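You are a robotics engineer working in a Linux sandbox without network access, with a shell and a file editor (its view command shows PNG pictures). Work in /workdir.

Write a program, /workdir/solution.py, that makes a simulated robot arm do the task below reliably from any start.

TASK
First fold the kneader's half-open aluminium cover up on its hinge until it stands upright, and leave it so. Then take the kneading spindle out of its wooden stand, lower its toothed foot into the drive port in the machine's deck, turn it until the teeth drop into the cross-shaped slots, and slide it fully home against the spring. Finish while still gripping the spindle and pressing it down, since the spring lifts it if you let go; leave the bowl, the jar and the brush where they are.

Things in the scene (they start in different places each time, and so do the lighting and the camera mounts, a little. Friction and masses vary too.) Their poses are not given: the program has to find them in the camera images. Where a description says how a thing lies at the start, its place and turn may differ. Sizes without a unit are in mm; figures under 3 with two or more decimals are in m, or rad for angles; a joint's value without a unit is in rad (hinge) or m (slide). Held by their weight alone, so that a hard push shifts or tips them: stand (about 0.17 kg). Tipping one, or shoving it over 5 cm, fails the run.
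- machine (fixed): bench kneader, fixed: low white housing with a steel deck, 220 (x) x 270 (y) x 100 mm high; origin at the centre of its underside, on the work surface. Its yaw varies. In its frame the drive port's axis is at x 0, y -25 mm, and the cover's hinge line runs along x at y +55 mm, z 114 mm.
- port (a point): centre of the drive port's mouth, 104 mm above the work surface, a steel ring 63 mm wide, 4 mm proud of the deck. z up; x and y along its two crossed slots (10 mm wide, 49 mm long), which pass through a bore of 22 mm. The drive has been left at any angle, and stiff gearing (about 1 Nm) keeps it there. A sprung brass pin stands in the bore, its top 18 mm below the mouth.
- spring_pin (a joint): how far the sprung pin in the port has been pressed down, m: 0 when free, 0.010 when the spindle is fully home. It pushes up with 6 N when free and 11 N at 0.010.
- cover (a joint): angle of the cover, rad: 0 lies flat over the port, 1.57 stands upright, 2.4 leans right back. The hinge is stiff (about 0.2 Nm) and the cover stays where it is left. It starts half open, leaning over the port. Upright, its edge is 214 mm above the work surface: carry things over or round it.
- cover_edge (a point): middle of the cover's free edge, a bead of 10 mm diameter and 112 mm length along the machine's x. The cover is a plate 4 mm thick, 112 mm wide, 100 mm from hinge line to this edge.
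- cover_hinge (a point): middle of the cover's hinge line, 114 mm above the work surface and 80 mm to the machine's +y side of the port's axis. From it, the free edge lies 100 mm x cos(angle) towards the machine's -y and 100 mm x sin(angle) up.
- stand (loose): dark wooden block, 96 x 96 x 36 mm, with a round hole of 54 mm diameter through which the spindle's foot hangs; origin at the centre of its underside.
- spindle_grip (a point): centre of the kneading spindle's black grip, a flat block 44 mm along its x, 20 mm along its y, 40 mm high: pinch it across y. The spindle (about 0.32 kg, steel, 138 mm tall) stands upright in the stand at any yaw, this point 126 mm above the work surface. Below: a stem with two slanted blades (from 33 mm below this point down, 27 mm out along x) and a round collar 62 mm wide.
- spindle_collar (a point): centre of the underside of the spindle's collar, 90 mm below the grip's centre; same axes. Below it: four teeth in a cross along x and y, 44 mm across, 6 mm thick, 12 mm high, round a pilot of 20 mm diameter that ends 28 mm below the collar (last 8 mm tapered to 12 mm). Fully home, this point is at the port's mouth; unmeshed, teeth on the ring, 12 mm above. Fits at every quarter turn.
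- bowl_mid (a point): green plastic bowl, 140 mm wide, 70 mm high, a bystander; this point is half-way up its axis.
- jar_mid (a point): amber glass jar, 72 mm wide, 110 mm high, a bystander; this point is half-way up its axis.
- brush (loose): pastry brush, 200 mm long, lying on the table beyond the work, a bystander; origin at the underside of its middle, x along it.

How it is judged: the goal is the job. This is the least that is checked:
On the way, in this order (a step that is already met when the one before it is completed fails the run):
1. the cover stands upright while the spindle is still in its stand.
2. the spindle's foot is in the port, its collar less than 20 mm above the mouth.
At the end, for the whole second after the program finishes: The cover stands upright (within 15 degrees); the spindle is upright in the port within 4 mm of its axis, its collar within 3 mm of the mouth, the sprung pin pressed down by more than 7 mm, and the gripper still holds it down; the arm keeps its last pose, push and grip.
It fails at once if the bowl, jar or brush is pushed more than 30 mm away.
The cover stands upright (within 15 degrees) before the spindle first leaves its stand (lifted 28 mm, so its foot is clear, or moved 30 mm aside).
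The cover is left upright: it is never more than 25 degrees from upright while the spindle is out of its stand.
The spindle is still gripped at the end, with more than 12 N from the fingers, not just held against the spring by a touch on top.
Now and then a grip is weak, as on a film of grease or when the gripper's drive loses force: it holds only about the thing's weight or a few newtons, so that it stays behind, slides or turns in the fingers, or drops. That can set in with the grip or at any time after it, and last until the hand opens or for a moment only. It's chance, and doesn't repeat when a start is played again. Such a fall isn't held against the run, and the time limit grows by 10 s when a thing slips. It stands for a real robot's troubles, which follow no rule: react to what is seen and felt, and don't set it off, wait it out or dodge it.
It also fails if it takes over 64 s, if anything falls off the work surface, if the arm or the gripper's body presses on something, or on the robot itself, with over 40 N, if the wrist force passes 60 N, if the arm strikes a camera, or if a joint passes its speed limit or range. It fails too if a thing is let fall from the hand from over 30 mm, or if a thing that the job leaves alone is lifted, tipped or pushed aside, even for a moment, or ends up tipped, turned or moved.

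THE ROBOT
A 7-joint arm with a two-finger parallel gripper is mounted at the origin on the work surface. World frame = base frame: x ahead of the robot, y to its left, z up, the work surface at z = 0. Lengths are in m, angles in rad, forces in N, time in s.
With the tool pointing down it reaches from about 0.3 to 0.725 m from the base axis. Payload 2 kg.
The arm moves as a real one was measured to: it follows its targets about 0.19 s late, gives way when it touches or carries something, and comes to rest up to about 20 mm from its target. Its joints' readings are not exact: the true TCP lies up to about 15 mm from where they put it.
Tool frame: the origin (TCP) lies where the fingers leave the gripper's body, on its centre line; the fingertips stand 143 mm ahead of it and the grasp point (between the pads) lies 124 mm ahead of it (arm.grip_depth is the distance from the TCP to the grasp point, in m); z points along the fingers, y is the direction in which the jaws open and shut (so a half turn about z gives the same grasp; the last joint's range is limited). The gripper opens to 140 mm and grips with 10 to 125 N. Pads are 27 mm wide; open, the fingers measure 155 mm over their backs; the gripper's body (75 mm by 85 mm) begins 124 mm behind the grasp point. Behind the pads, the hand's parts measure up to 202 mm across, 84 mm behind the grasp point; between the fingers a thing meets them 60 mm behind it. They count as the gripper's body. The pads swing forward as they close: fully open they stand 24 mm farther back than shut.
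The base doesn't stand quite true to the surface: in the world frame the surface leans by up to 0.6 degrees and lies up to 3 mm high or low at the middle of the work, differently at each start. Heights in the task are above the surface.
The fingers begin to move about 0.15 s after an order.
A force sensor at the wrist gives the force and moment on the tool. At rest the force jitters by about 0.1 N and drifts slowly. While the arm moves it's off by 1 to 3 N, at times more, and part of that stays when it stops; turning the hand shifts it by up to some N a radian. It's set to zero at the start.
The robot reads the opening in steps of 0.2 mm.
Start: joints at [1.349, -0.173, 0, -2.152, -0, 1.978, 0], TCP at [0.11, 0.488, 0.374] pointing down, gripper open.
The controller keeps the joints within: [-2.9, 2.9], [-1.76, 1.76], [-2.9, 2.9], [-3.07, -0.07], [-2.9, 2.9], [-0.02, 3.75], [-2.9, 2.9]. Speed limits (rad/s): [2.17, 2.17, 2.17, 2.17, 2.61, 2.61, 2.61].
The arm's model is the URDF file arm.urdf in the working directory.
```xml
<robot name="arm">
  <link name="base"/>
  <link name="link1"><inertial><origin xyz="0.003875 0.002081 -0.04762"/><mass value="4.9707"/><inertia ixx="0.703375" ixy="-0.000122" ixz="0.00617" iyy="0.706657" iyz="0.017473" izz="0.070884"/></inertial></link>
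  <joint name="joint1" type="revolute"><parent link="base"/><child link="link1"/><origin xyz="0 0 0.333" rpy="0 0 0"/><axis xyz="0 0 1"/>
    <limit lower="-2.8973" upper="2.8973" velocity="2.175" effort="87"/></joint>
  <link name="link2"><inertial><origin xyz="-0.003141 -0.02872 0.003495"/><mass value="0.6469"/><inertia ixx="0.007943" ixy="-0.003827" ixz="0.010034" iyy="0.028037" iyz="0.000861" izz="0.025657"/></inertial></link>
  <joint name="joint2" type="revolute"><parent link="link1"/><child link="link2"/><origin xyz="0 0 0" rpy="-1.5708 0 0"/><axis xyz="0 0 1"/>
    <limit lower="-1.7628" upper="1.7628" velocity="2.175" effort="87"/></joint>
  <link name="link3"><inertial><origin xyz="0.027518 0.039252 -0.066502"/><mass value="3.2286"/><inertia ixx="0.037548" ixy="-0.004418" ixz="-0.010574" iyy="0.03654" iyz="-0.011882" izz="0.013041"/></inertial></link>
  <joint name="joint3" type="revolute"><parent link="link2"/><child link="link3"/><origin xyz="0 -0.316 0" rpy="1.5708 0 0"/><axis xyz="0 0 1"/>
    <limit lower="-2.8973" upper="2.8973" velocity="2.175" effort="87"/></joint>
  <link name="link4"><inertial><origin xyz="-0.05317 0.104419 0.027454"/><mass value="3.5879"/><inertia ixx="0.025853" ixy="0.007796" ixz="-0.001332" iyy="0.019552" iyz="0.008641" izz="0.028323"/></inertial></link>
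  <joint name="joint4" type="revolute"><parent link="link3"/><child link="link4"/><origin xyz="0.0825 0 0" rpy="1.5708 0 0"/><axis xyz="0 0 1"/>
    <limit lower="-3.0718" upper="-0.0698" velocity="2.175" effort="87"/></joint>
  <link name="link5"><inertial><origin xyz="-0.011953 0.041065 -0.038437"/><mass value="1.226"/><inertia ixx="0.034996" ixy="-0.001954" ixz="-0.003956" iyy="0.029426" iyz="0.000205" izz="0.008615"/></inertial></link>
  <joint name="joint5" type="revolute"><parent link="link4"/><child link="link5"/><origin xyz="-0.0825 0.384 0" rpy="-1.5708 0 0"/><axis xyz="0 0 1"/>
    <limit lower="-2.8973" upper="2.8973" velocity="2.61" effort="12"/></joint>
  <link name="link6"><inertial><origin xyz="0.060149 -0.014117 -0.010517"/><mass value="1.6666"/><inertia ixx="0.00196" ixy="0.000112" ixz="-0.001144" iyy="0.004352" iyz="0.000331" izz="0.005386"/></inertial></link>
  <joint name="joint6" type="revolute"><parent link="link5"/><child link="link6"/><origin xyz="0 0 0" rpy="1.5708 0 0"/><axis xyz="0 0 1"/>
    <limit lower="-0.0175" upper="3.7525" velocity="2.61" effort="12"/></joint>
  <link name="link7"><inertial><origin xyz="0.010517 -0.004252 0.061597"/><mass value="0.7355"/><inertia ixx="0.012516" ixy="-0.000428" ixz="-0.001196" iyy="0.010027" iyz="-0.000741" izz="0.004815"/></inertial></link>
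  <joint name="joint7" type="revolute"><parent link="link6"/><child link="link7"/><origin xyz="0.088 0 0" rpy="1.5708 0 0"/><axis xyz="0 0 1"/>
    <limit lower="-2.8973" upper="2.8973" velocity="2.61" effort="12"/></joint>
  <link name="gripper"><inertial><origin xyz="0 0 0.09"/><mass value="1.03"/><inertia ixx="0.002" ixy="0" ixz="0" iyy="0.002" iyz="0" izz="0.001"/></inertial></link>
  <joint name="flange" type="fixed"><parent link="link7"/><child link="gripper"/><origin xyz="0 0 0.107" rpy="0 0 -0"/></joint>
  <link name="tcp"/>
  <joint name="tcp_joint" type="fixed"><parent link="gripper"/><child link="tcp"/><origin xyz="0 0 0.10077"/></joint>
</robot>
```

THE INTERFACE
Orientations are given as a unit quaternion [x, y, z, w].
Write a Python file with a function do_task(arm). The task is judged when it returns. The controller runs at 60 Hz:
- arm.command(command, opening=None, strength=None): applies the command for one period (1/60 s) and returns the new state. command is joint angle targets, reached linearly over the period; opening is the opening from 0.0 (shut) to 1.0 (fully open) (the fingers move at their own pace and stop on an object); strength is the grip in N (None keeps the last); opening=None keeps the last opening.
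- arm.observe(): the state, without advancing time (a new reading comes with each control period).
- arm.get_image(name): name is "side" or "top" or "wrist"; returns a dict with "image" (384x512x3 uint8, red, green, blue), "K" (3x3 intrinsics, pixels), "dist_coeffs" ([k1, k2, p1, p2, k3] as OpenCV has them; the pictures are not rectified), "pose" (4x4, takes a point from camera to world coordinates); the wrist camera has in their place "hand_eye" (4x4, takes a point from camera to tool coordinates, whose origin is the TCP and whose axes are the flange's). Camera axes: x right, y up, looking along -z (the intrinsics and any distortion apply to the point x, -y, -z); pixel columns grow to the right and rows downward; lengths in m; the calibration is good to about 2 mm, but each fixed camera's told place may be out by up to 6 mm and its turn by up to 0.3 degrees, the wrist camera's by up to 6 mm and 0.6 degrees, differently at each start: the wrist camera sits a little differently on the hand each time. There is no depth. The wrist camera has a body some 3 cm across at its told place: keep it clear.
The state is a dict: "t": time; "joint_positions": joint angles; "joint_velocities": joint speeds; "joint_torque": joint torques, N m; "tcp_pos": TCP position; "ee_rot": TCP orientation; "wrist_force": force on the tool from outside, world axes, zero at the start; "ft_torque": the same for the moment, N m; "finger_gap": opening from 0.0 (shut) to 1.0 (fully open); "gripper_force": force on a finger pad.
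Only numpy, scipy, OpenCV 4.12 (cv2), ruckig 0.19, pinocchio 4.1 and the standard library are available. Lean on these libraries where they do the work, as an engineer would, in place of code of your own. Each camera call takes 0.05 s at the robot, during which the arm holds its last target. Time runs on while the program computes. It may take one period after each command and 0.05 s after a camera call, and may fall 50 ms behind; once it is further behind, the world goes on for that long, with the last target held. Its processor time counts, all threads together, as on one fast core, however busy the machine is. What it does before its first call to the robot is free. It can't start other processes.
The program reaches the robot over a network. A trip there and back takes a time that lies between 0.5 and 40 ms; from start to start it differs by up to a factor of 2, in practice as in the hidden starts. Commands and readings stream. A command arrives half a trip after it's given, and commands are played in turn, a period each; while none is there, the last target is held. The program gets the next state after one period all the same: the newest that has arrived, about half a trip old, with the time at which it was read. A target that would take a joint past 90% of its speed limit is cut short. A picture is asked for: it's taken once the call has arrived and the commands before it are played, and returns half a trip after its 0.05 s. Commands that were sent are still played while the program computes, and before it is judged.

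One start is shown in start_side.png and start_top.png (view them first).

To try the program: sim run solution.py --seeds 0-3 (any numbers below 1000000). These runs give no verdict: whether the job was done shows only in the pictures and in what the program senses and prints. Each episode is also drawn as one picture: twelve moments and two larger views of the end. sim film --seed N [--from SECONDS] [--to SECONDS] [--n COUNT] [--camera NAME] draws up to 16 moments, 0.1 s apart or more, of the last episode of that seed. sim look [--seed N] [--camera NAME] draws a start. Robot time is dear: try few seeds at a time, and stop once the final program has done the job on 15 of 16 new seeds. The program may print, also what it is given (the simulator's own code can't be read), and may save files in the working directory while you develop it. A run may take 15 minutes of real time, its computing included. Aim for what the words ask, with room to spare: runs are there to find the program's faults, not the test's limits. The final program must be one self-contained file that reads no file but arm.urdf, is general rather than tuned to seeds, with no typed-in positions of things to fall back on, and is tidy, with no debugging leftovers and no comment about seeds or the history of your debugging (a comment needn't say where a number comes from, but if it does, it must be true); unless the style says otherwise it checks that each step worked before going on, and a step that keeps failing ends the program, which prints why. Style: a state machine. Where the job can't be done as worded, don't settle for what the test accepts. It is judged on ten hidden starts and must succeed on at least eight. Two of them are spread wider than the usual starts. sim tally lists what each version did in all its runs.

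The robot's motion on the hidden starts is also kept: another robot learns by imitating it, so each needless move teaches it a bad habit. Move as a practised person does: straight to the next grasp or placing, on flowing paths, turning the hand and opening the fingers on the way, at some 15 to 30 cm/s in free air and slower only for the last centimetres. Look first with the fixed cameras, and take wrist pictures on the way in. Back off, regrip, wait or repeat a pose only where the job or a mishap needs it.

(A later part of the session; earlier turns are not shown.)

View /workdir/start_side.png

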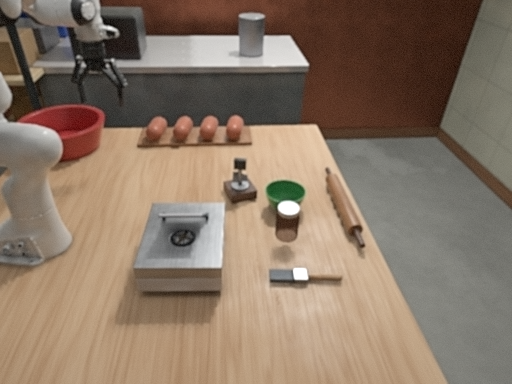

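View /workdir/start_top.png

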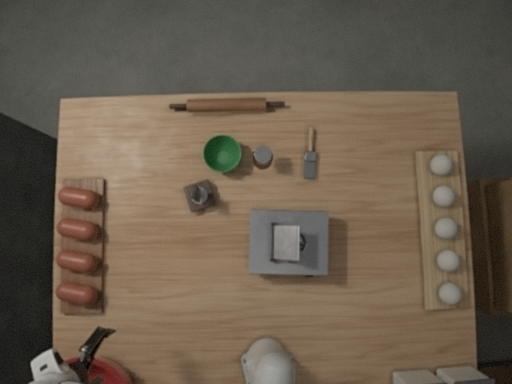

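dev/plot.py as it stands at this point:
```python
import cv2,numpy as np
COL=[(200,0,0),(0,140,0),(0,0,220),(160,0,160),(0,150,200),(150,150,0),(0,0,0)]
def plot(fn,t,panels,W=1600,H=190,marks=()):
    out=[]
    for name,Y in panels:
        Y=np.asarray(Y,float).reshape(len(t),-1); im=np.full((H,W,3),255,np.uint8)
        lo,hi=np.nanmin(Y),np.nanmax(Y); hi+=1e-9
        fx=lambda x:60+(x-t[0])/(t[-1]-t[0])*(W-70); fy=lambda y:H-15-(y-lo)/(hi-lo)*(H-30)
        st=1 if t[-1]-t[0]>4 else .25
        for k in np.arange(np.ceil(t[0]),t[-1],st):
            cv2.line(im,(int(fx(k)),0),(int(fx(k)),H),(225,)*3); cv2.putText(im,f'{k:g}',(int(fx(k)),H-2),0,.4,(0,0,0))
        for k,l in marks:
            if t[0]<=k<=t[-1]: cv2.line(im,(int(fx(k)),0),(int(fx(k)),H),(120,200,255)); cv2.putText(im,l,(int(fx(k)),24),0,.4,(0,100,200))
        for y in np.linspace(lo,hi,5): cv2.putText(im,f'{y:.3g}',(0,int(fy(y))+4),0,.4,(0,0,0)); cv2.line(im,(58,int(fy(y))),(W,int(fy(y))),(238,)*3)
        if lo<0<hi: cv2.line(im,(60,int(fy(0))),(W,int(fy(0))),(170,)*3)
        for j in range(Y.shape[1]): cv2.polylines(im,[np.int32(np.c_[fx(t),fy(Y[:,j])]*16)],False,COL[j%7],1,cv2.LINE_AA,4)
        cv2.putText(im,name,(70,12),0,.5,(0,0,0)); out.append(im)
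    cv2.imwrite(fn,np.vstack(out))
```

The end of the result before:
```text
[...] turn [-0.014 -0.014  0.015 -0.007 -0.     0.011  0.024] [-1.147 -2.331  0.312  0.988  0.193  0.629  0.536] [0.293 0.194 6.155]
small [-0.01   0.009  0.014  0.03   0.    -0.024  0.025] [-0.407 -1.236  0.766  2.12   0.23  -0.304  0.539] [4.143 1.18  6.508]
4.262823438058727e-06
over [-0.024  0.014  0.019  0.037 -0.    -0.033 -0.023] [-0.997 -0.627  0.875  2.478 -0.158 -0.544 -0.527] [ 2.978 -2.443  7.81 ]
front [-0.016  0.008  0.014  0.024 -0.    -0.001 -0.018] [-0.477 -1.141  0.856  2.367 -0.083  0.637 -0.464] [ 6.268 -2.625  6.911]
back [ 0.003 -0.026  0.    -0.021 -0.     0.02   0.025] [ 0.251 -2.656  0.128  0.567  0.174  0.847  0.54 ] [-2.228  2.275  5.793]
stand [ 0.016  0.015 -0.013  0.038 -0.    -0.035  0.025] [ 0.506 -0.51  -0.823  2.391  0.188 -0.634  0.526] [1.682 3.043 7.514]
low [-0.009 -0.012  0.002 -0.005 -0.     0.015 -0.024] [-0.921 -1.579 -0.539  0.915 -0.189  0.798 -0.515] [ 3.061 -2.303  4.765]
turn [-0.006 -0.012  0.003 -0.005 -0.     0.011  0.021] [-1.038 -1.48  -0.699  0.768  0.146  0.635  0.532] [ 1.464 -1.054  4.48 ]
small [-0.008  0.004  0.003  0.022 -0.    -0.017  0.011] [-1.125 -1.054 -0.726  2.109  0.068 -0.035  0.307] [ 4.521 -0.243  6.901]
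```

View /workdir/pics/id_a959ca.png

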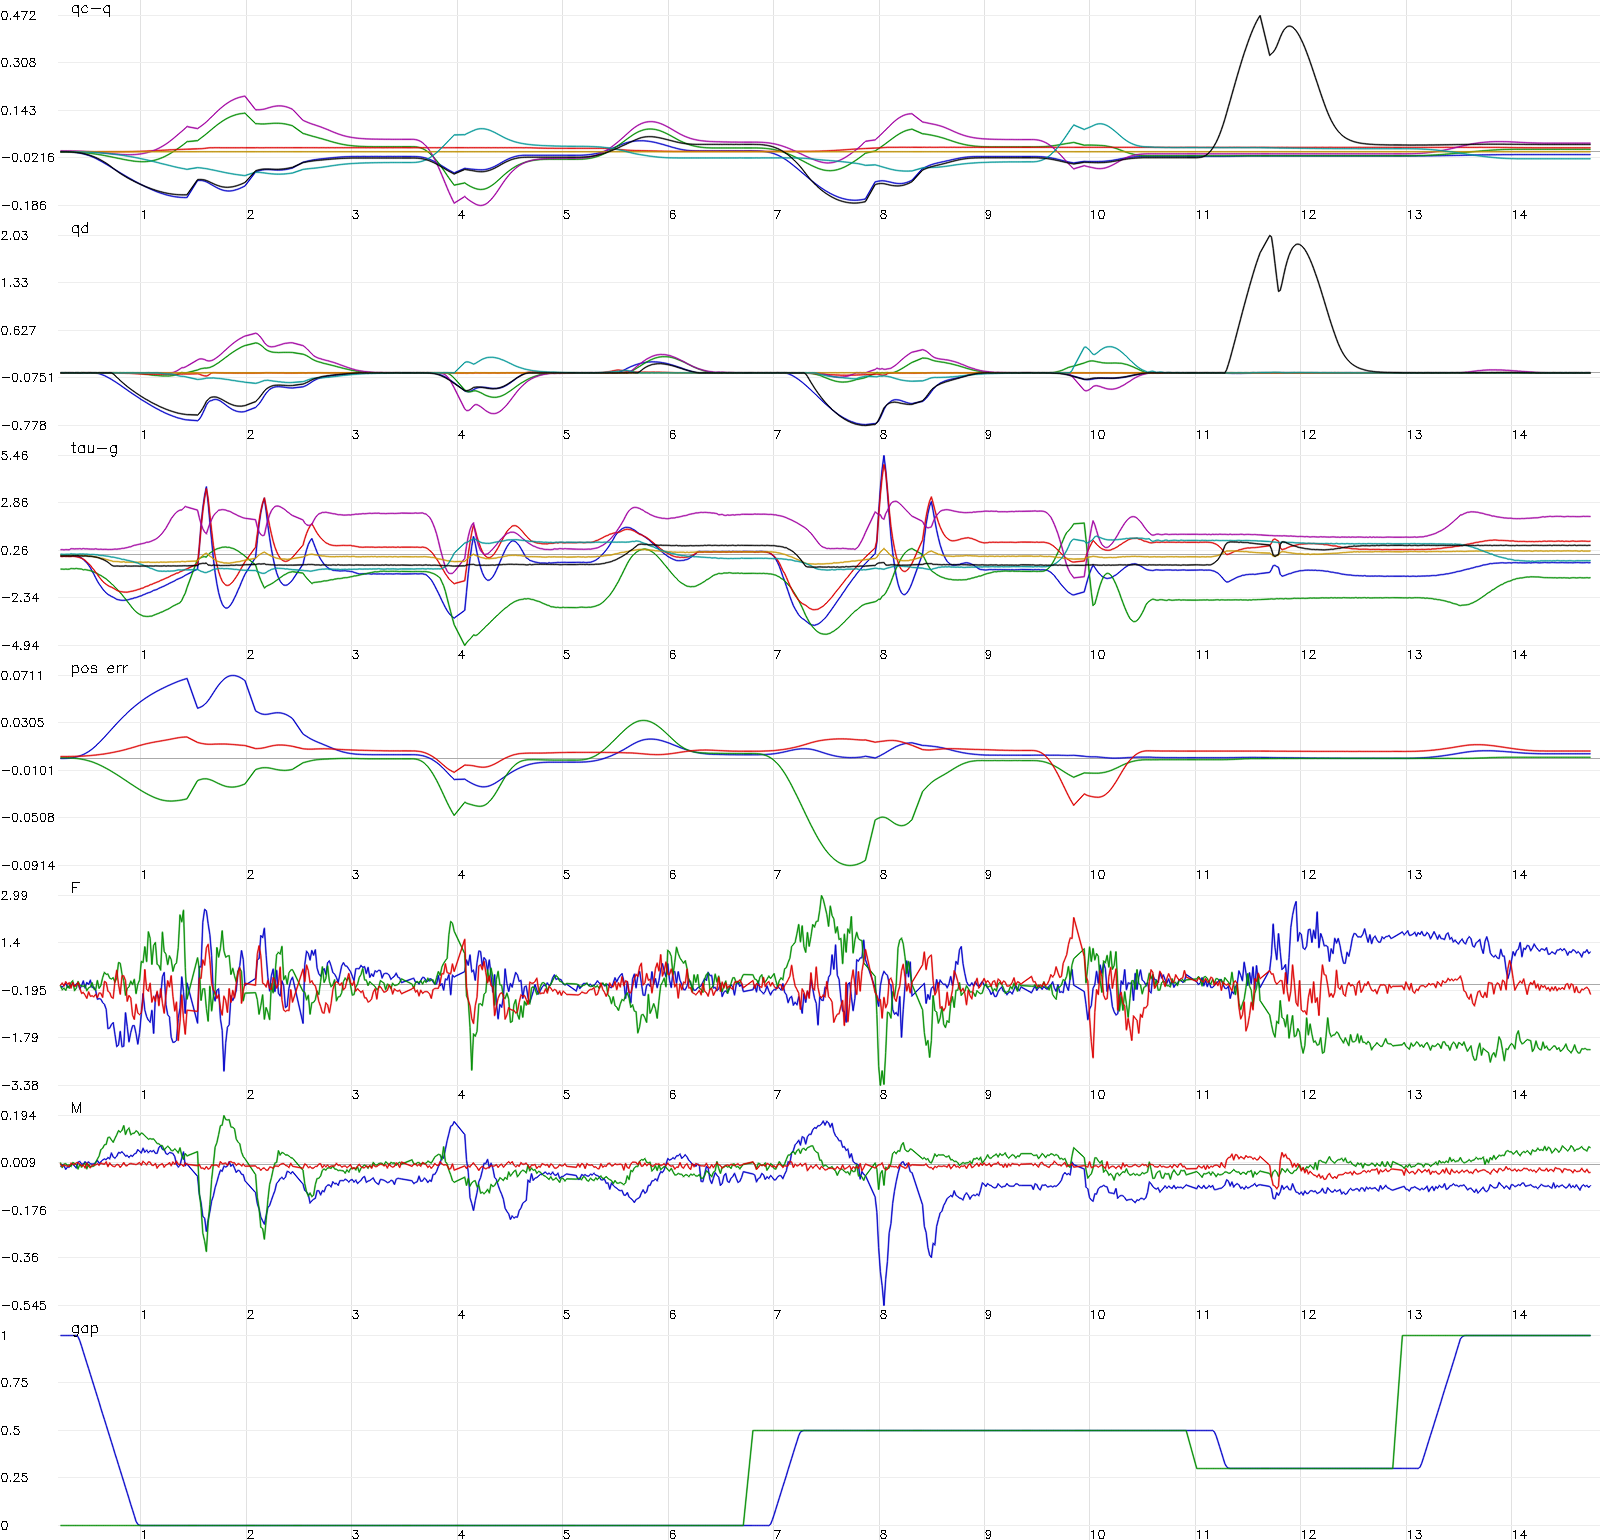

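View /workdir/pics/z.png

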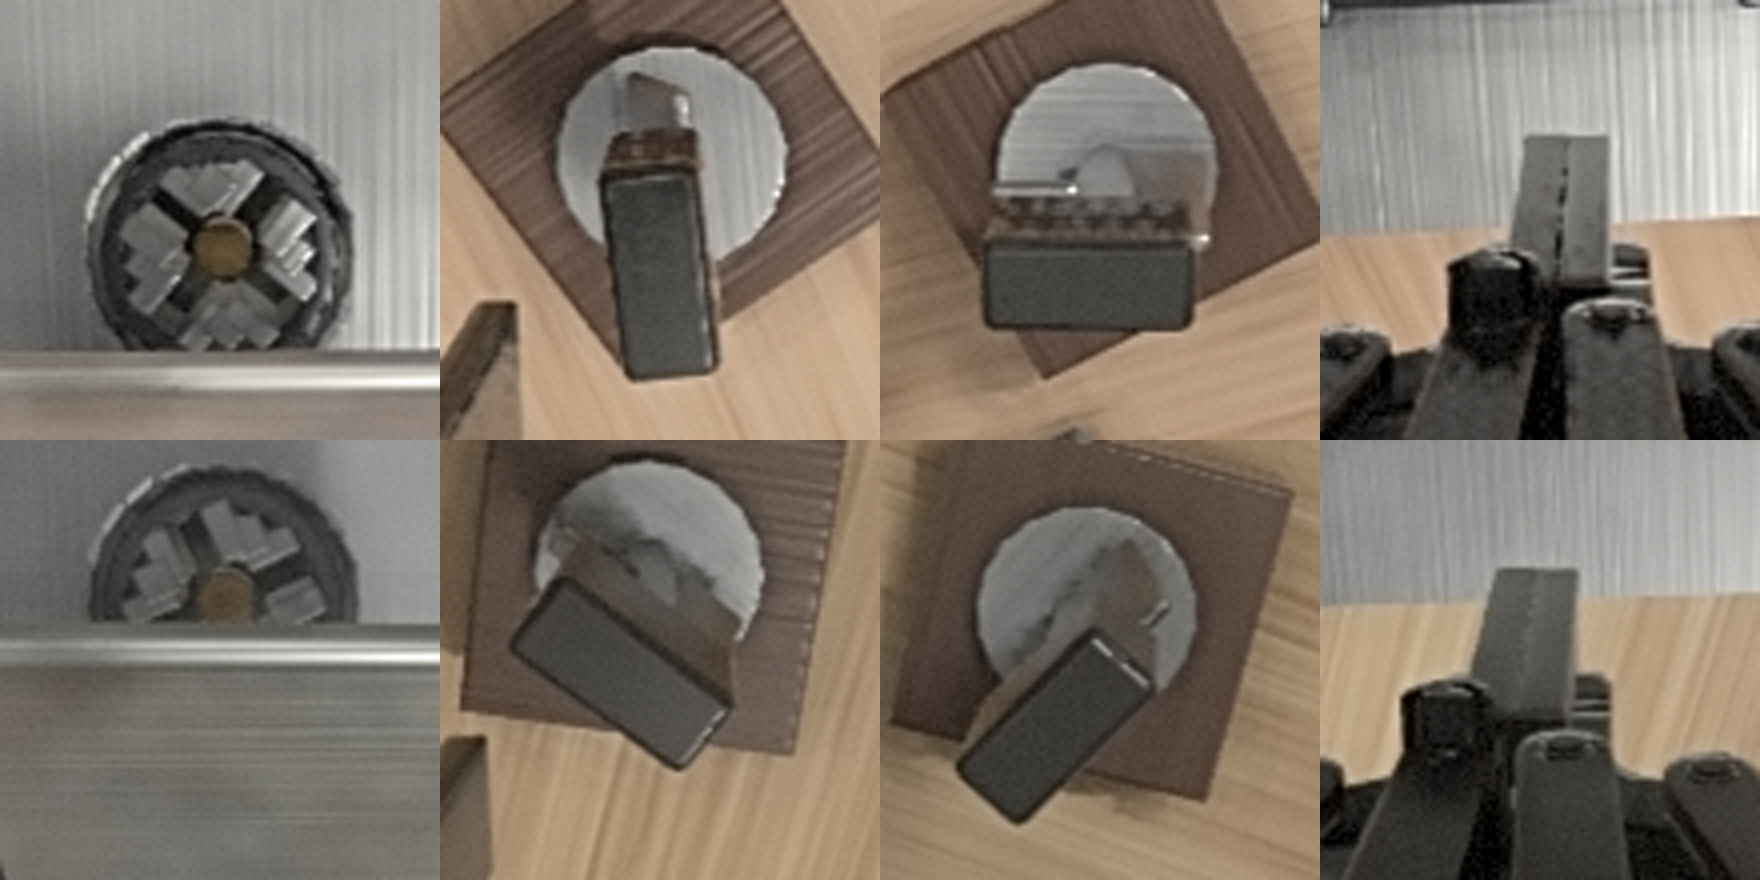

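```bash
cd /workdir; cat > dev/ident2.py <<'E'
import pickle,numpy as np,pinocchio as pin,sys,cv2
sys.path.insert(0,'dev'); from plot import plot
np.set_printoptions(precision=3,suppress=True,linewidth=170)
model=pin.buildModelFromUrdf('arm.urdf'); data=model.createData(); F=model.getFrameId('tcp')
for h in ('a959ca','5059ec'):
  D=pickle.load(open(f'data/ex_{h}.pkl','rb')); L=D['log']
  t=np.array([l[1]['t'] for l in L]); qc=np.array([l[0] for l in L]); g=lambda k:np.array([l[1][k] for l in L])
  q,qd,tau=g('joint_positions'),g('joint_velocities'),g('joint_torque')
  G=np.array([pin.computeGeneralizedGravity(model,data,x).copy() for x in q])
  # held target through the picture gaps
  tt=[];qq=[]
  for i in range(len(t)):
    if i and t[i]-t[i-1]>.03: tt.append(t[i]-1/60); qq.append(qc[i-1])
    tt.append(t[i]); qq.append(qc[i])
  tt=np.array(tt);qq=np.array(qq)
  res=[]
  for off in (0,-.05,-.10077,.05):
   Js=[]
   for x in q:
    J=pin.computeFrameJacobian(model,data,x,F,pin.LOCAL_WORLD_ALIGNED).copy(); pin.framesForwardKinematics(model,data,x)
    J[:3]-=pin.skew(data.oMf[F].rotation[:,2]*off)@J[3:]; Js.append(J)
   for dl in np.arange(0.0,.16,.00833):
    e=np.stack([np.interp(t-dl,tt,qq[:,j]) for j in range(7)],1)-q
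    A=[]
    for i,J in enumerate(Js):
        Pv=J[:3].T@J[:3];Pw=J[3:].T@J[3:]
        Y=pin.computeJointTorqueRegressor(model,data,q[i],np.zeros(7),np.zeros(7))[:,60:64]
        A.append(np.c_[np.diag(e[i]),Pv@e[i],Pw@e[i],-np.diag(qd[i]),-Pv@qd[i],-Pw@qd[i],np.eye(7),Y[:,:1]])
    A=np.concatenate(A); y=(tau-G).ravel(); c=np.linalg.lstsq(A,y,rcond=None)[0]
    res.append(((A@c-y).std(),off,dl,c,(A@c-y).reshape(-1,7)))
  res.sort(key=lambda r:r[0])
  for r in res[:5]: print(r[:3])
  c=res[0][3]; print('K',c[:9],'\nD',c[9:18],'\n',c[18:])
  qdd=np.gradient(qd,t,axis=0)
  ID=np.array([pin.rnea(model,data,a,b,cc).copy() for a,b,cc in zip(q,qd,qdd)])
  for j in range(7):
    ok=abs(qd[:,j])>.02
    if ok.sum()>20:
        A=np.c_[np.sign(qd[ok,j]),qd[ok,j],qdd[ok,j],np.ones(ok.sum())]; y=(tau-ID)[ok,j]; cc=np.linalg.lstsq(A,y,rcond=None)[0]; print(j,cc,(A@cc-y).std())
  plot('pics/id.png',t,[('res',res[0][4])]+[(f'fric{j}',np.c_[(tau-ID)[:,j],qd[:,j]]) for j in range(7)])
E
python dev/ident2.py
```

View /workdir/pics/id.png

```text
(np.float64(0.04844108149258875), -0.10077, np.float64(0.09996000000000001))
(np.float64(0.07117127336768884), -0.05, np.float64(0.09996000000000001))
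(np.float64(0.07125906381420385), -0.10077, np.float64(0.10829000000000001))
(np.float64(0.09129540206004758), -0.05, np.float64(0.10829000000000001))
(np.float64(0.0925865376669325), -0.10077, np.float64(0.09163))
K [ 43.458  30.083  49.846  26.087  43.344  25.104  10.343 394.149  14.747] 
D [ 5.84   6.379  8.474  5.867 -0.128  2.2    1.127 35.62   1.92 ] 
 [-0.15  -0.933 -0.122  0.494  0.009  0.064 -0.041 -0.126]
0 [ 0.952 -0.656  0.019 -0.264] 0.16374166110205352
1 [ 1.063  0.696  0.173 -1.968] 0.1523825476711645
2 [ 0.568 -1.547  0.556  0.145] 0.1880595797304549
3 [ 0.907 -0.043  0.04   1.354] 0.11926776144388476
5 [0.696 0.438 0.06  0.001] 0.057226547028742816
6 [ 0.539 -0.026  0.033 -0.017] 0.027975255251183093
(np.float64(0.05058993751803918), -0.10077, np.float64(0.10829000000000001))
(np.float64(0.08738595355466), -0.10077, np.float64(0.11662))
(np.float64(0.0901650815870555), -0.05, np.float64(0.10829000000000001))
(np.float64(0.09268306478424293), -0.10077, np.float64(0.09996000000000001))
(np.float64(0.11401081375522093), -0.05, np.float64(0.09996000000000001))
K [ 37.575  29.252  53.577  25.141   5.724  25.258   9.809 421.311  15.53 ] 
D [ 4.969  6.352  3.463  5.721 -1.626  2.29   1.077 37.834  2.005] 
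 [-0.055 -0.002 -0.098 -0.025  0.01  -0.024 -0.037 -0.025]
0 [ 0.895 -0.201  0.081 -0.143] 0.1573629857379864
1 [ 1.148 -0.362  0.199 -1.537] 0.20851791619118223
2 [ 0.583  3.144  0.395 -0.006] 0.1849838685651985
3 [0.931 0.262 0.07  1.437] 0.1256313150077212
5 [0.76  0.027 0.064 0.099] 0.06352791786624103
6 [ 0.546 -0.027  0.034 -0.007] 0.028186860025368358
```

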